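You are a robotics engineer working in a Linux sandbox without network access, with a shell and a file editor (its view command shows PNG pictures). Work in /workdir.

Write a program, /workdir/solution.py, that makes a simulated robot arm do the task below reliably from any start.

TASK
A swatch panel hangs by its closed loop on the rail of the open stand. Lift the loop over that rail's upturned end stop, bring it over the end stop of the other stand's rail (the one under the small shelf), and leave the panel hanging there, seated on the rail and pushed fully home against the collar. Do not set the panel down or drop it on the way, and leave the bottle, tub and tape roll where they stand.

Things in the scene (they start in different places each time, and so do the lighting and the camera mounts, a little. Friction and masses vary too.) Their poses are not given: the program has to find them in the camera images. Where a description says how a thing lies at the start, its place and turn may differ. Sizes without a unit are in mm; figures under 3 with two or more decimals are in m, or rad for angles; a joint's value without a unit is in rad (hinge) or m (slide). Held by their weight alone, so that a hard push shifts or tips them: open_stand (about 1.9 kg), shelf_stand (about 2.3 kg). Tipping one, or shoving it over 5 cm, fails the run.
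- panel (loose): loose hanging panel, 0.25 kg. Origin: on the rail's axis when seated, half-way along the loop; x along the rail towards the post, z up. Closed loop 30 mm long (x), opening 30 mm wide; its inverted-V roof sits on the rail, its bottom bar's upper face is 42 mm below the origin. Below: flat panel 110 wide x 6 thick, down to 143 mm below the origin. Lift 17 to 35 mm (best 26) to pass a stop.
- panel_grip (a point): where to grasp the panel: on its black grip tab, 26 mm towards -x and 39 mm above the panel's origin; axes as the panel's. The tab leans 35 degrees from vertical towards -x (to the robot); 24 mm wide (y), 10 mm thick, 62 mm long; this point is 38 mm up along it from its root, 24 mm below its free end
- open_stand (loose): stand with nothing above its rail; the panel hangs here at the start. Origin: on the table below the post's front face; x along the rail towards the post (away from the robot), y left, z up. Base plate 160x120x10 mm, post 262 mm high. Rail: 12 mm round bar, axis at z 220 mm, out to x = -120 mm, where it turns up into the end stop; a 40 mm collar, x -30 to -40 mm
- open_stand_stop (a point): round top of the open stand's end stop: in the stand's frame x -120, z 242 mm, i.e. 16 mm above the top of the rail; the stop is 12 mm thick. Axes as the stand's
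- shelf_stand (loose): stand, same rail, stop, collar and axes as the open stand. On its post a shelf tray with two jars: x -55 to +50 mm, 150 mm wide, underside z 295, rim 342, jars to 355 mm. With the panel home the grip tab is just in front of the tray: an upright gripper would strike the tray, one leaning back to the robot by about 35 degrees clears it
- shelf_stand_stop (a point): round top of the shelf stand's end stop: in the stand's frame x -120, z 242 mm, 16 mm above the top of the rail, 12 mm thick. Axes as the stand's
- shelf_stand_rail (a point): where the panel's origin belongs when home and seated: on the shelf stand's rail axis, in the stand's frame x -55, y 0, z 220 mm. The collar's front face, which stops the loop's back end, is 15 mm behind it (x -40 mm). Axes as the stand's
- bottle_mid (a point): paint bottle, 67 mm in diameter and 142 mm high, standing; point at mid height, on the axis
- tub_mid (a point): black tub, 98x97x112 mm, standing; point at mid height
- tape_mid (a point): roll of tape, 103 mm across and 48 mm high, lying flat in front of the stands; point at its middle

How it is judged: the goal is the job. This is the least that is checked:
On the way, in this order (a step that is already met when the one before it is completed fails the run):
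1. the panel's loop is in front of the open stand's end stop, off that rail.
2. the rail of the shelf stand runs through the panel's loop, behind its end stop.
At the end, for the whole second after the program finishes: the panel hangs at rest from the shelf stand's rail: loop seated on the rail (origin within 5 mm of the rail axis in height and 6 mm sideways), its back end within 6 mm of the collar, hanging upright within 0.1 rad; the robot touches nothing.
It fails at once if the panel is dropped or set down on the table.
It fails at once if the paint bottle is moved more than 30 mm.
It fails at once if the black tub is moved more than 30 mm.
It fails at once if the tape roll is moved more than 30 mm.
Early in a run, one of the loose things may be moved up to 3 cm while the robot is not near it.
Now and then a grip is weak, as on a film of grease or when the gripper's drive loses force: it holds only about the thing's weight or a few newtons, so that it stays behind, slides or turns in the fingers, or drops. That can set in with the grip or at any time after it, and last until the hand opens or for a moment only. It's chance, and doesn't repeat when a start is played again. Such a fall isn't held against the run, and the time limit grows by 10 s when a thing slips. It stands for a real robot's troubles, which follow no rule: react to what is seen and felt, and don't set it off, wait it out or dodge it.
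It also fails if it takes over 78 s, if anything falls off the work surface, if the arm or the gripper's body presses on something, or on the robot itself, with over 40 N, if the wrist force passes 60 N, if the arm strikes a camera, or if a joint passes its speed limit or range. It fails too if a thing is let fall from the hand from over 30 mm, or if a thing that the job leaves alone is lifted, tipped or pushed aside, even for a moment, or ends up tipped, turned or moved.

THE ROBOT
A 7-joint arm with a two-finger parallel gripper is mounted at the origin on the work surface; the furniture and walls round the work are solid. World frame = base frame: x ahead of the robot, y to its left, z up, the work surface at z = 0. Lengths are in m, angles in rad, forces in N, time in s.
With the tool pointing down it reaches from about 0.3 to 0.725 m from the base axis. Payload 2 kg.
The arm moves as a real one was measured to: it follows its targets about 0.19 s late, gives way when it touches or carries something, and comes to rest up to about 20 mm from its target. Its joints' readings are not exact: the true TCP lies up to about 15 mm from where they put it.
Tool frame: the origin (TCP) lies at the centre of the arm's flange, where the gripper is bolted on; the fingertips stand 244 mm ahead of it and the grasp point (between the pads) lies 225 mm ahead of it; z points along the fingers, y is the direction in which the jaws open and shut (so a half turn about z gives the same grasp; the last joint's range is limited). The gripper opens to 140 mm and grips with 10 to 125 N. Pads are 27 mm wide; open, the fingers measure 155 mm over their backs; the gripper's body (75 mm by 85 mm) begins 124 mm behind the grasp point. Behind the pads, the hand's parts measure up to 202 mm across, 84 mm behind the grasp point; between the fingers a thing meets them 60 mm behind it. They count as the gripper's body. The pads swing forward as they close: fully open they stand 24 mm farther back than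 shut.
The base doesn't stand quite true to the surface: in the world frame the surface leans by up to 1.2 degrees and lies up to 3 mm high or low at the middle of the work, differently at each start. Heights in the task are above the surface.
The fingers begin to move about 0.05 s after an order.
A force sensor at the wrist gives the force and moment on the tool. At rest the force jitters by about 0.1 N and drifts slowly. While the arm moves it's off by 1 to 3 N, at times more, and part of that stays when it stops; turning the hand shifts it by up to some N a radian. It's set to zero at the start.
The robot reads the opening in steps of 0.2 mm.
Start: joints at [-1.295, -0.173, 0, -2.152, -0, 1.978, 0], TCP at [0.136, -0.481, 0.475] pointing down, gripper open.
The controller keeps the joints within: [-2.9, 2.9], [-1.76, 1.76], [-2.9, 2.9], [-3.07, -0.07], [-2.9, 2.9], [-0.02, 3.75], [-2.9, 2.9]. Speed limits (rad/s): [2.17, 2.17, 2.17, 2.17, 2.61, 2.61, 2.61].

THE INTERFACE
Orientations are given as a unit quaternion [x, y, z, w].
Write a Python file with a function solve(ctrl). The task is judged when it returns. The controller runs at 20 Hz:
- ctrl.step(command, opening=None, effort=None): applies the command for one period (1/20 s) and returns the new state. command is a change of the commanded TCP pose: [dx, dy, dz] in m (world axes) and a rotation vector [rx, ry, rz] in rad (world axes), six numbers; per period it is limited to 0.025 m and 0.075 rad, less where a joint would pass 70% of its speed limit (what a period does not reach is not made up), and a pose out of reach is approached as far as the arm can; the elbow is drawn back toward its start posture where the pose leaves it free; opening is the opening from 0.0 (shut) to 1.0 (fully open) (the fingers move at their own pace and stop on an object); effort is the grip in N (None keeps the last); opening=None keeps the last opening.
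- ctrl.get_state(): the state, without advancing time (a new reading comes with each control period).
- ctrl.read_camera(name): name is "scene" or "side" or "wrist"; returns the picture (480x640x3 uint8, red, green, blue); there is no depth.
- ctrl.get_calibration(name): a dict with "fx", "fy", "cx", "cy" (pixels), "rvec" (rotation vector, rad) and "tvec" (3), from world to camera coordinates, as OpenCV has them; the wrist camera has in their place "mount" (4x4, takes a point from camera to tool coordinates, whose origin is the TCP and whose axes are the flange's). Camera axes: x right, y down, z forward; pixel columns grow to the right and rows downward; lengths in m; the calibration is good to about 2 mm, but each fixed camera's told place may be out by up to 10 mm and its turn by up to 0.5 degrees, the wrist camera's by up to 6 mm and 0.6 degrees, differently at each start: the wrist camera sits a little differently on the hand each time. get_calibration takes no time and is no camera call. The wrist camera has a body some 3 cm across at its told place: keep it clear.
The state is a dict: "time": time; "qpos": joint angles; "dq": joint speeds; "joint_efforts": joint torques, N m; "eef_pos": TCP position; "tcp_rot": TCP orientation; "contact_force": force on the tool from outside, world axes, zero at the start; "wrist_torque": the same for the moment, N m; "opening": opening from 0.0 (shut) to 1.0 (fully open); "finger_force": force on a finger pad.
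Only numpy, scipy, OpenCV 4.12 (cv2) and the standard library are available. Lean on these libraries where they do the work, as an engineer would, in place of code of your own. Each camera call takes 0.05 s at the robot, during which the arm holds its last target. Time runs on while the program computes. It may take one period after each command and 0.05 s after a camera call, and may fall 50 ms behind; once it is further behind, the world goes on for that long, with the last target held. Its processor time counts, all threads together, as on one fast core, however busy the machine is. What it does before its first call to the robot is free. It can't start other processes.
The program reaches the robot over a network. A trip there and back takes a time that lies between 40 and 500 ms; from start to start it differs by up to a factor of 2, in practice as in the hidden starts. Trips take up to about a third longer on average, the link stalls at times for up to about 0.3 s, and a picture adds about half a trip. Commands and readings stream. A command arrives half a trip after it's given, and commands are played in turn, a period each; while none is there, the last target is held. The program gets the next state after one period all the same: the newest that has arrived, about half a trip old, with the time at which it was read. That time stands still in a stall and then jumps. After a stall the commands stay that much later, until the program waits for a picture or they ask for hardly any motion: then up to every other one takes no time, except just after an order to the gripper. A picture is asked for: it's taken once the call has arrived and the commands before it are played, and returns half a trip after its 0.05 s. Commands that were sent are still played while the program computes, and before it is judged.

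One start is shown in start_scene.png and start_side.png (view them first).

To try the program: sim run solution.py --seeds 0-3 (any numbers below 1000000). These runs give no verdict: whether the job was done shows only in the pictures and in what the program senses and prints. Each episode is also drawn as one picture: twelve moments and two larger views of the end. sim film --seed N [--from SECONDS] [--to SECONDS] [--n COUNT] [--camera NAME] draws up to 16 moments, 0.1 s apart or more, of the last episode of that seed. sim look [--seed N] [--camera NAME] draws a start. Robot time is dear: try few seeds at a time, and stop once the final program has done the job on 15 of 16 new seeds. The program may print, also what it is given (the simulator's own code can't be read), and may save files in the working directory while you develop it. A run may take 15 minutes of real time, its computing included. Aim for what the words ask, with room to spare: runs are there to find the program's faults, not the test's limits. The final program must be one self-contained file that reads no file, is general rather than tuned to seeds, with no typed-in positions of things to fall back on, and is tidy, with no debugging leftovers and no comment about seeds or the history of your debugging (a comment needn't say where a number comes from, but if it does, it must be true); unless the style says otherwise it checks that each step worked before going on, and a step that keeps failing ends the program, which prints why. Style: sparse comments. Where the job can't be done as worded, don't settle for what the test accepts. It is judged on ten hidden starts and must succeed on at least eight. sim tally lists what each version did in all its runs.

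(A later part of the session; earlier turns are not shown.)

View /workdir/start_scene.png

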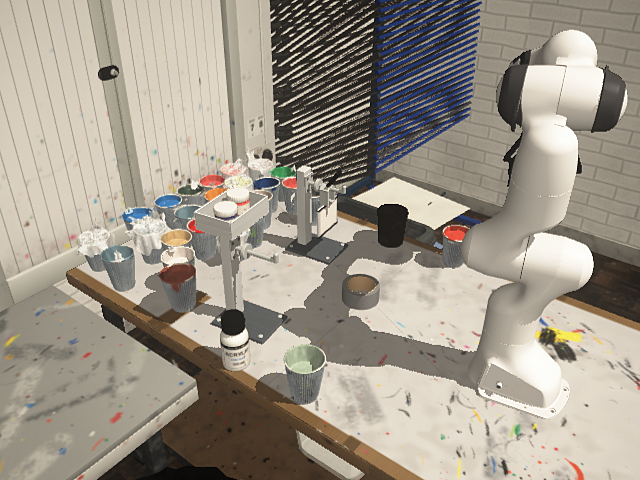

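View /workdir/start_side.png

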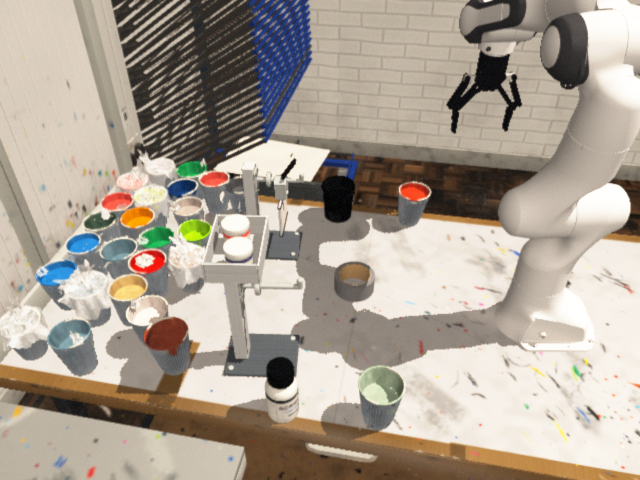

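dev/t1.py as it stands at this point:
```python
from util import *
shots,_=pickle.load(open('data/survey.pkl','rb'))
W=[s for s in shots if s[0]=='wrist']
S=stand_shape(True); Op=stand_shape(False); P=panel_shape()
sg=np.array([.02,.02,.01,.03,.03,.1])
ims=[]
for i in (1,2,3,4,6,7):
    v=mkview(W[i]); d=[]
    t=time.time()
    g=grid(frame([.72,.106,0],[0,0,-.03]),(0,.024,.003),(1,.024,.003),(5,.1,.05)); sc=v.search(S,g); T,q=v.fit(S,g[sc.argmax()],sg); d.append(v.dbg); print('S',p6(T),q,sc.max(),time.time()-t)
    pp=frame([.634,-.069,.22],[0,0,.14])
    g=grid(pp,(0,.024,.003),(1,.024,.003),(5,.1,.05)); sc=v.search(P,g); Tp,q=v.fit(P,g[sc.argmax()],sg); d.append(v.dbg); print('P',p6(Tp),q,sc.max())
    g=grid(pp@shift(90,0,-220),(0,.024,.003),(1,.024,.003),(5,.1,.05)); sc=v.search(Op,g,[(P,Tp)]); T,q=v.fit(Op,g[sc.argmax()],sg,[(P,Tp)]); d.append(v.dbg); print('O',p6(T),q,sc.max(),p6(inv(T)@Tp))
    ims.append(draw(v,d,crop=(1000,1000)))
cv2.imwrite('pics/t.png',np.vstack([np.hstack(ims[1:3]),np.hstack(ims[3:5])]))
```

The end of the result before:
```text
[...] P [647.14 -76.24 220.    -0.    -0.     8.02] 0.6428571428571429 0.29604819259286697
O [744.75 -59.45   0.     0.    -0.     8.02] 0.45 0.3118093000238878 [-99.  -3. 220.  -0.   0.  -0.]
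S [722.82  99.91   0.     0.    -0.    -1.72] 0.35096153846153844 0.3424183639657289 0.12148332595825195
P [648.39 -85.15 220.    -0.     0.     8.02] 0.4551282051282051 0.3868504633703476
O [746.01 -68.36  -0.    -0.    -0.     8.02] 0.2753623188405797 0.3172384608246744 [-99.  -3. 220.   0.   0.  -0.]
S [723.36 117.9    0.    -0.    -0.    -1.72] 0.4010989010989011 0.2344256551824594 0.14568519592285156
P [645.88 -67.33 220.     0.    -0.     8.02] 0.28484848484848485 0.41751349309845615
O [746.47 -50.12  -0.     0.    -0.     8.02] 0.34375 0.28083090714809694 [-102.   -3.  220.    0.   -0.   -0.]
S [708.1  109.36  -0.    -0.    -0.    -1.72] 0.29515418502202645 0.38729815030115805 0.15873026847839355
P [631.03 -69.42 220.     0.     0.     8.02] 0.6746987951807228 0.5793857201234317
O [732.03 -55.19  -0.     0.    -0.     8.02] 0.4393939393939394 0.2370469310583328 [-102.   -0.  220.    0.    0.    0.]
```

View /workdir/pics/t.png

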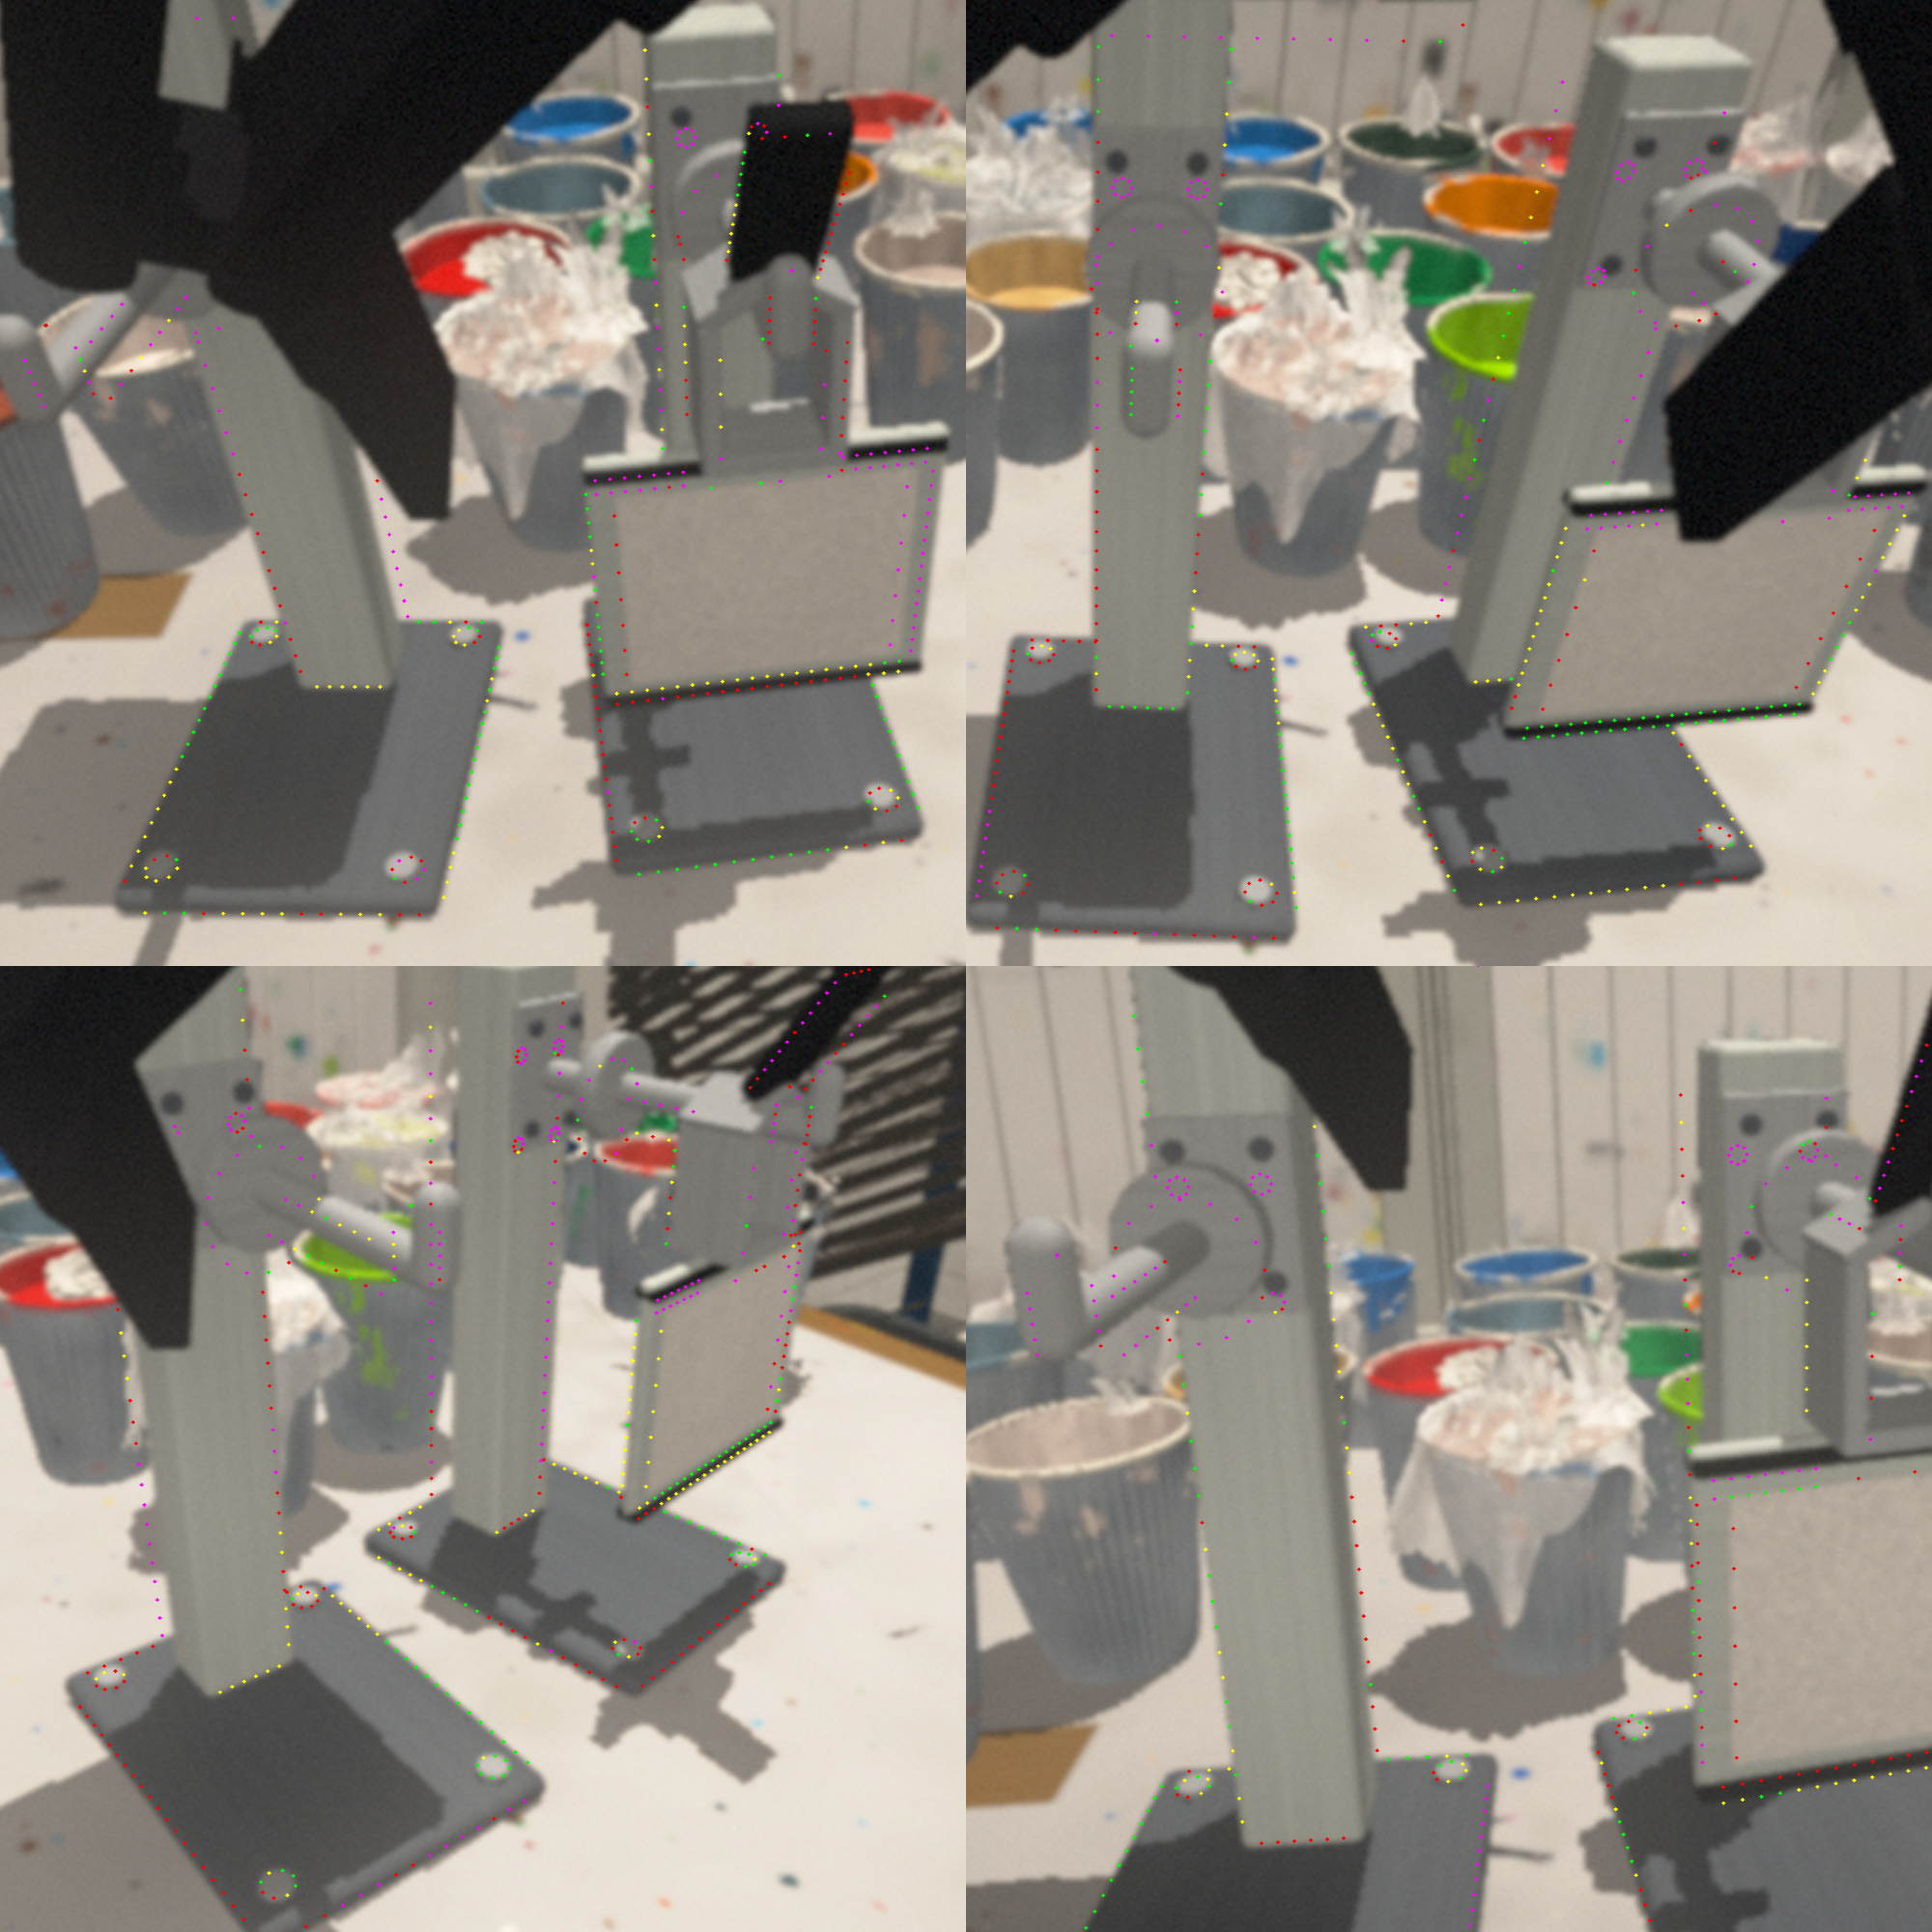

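```bash
cd /workdir; python3 - <<'E'
s=open('dev/vis.py').read()
a=s.index('    def fit('); b=s.index('def grid(')
s=s[:a]+'''    def fit(self, shape, pose, sigma, others=(), prior=None, reaches=(6, 4, 3, 2)):
        """Refine a pose on the image edges; returns it with the share of edges that agree."""
        prior = pose if prior is None else prior
        for reach in reaches:
            pts, tan, sign = shape.visible(pose, self, others)
            uv, normal = self.edges(pose, pts, tan)
            seen = self.sample(self.free, uv[None], cv2.INTER_NEAREST)[0] > 0
            if seen.sum() < 12:
                return pose, 0.0
            offset = self.match(uv, normal, sign, reach)
            ok = seen & np.isfinite(offset)
            pts, normal, goal = pts[ok], normal[ok], (uv + offset[:, None] * normal)[ok]
            for _ in range(6):
                T = inv(self.pose) @ pose
                p = apply(T, pts)
                xy, n = p[:, :2] / p[:, 2:], normal * self.f
                miss = ((xy * self.f + self.c - goal) * normal).sum(1)
                d = (np.c_[n, -(n * xy).sum(1)] / p[:, 2:]) @ T[:3, :3]
                J = np.c_[d, np.cross(pts, d)]
                w = 0.5 / (1 + (miss / (reach / 4)) ** 2)
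                D = inv(prior) @ pose
                dx = np.linalg.solve((J.T * w) @ J + np.diag(sigma ** -2.0),
                                     -J.T @ (w * miss) - np.r_[D[:3, 3], rotvec(D)] / sigma ** 2)
                pose = pose @ frame(dx[:3], dx[3:])
        self.dbg = (shape.last_idx[ok], goal, normal, miss, uv[seen & ~ok])
        return pose, (np.abs(miss) < 1).sum() / seen.sum()


'''+s[b:]
s=s.replace('pd=40.','pd=30.').replace('br=6.','br=5.5').replace('bz=11.','bz=10.5')
open('dev/vis.py','w').write(s)
s=open('dev/t1.py').read()
s=s.replace('(5,.1,.05))','(2,.012,.003))').replace('[.634,-.069,.22]','[.644,-.069,.22]').replace('shift(90,','shift(95,')
open('dev/t1.py','w').write(s)
E
python3 dev/t1.py
```

View /workdir/pics/t.png

```text
S [716.3  105.66   6.37  -0.67   0.03  -2.09] 0.7902097902097902 0.37945149564911845 0.371598482131958
P [639.46 -70.94 229.96   0.18   1.21   8.68] 0.8597560975609756 0.6314537311037139
O [736.33 -57.2    8.12   0.53   0.21   7.82] 0.7605633802816901 0.5325954690029026 [-98.5    1.66 221.54  -0.28   1.02   0.85]
S [723.3  108.4   -2.89   0.03  -1.55  -1.72] 0.6529411764705882 0.37458078607246825 0.1892709732055664
P [639.19 -71.19 228.52  -0.2    1.29   8.01] 0.8674698795180723 0.6294383283982233
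O [734.94 -58.85   9.03  -0.1   -0.38   7.55] 0.7142857142857143 0.5720172651317312 [-95.1   -0.13 220.12   0.01   1.67   0.47]
S [712.38 107.19  11.16  -0.02   0.03  -2.41] 0.7652582159624414 0.48411443481989236 0.1453533172607422
P [636.44 -68.87 231.57   0.32   0.58   8.33] 0.875 0.4541715817484842
O [734.73 -57.     9.08   1.04   0.59   6.87] 0.6645569620253164 0.44308039665296034 [-101.07    4.14  221.53   -0.72    0.05    1.46]
S [712.42 105.99  10.52   0.6   -0.53  -1.75] 0.6492890995260664 0.38381405992561485 0.17246484756469727
P [633.68 -69.18 233.14  -0.81   0.     7.16] 0.717948717948718 0.540171257093136
O [729.94 -56.14  12.66   1.3   -0.09   6.92] 0.5990338164251208 0.4105289953911458 [-96.48   3.63 220.74  -2.1    0.22   0.24]
S [706.32 113.31  11.66   0.26  -0.36  -1.87] 0.7784090909090909 0.3858987131117978 0.16024470329284668
P [638.51 -65.57 229.08   0.72   1.64   9.29] 0.8666666666666667 0.6727794459911379
O [726.12 -48.39  11.7    0.66  -0.4    7.75] 0.631578947368421 0.3589133496963399 [-87.43  -2.81 218.11   0.21   2.04   1.53]
S [705.04 107.9    0.07  -0.67   0.92  -2.12] 0.6488888888888888 0.4339740230287812 0.1729278564453125
P [634.68 -68.97 221.17   0.16   2.08   7.75] 0.9156626506024096 0.6382593049385876
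O [730.52 -54.55   0.23   0.24  -0.02   7.86] 0.6730769230769231 0.27275051377364434 [-96.79  -0.26 221.     0.06   2.1   -0.11]
```

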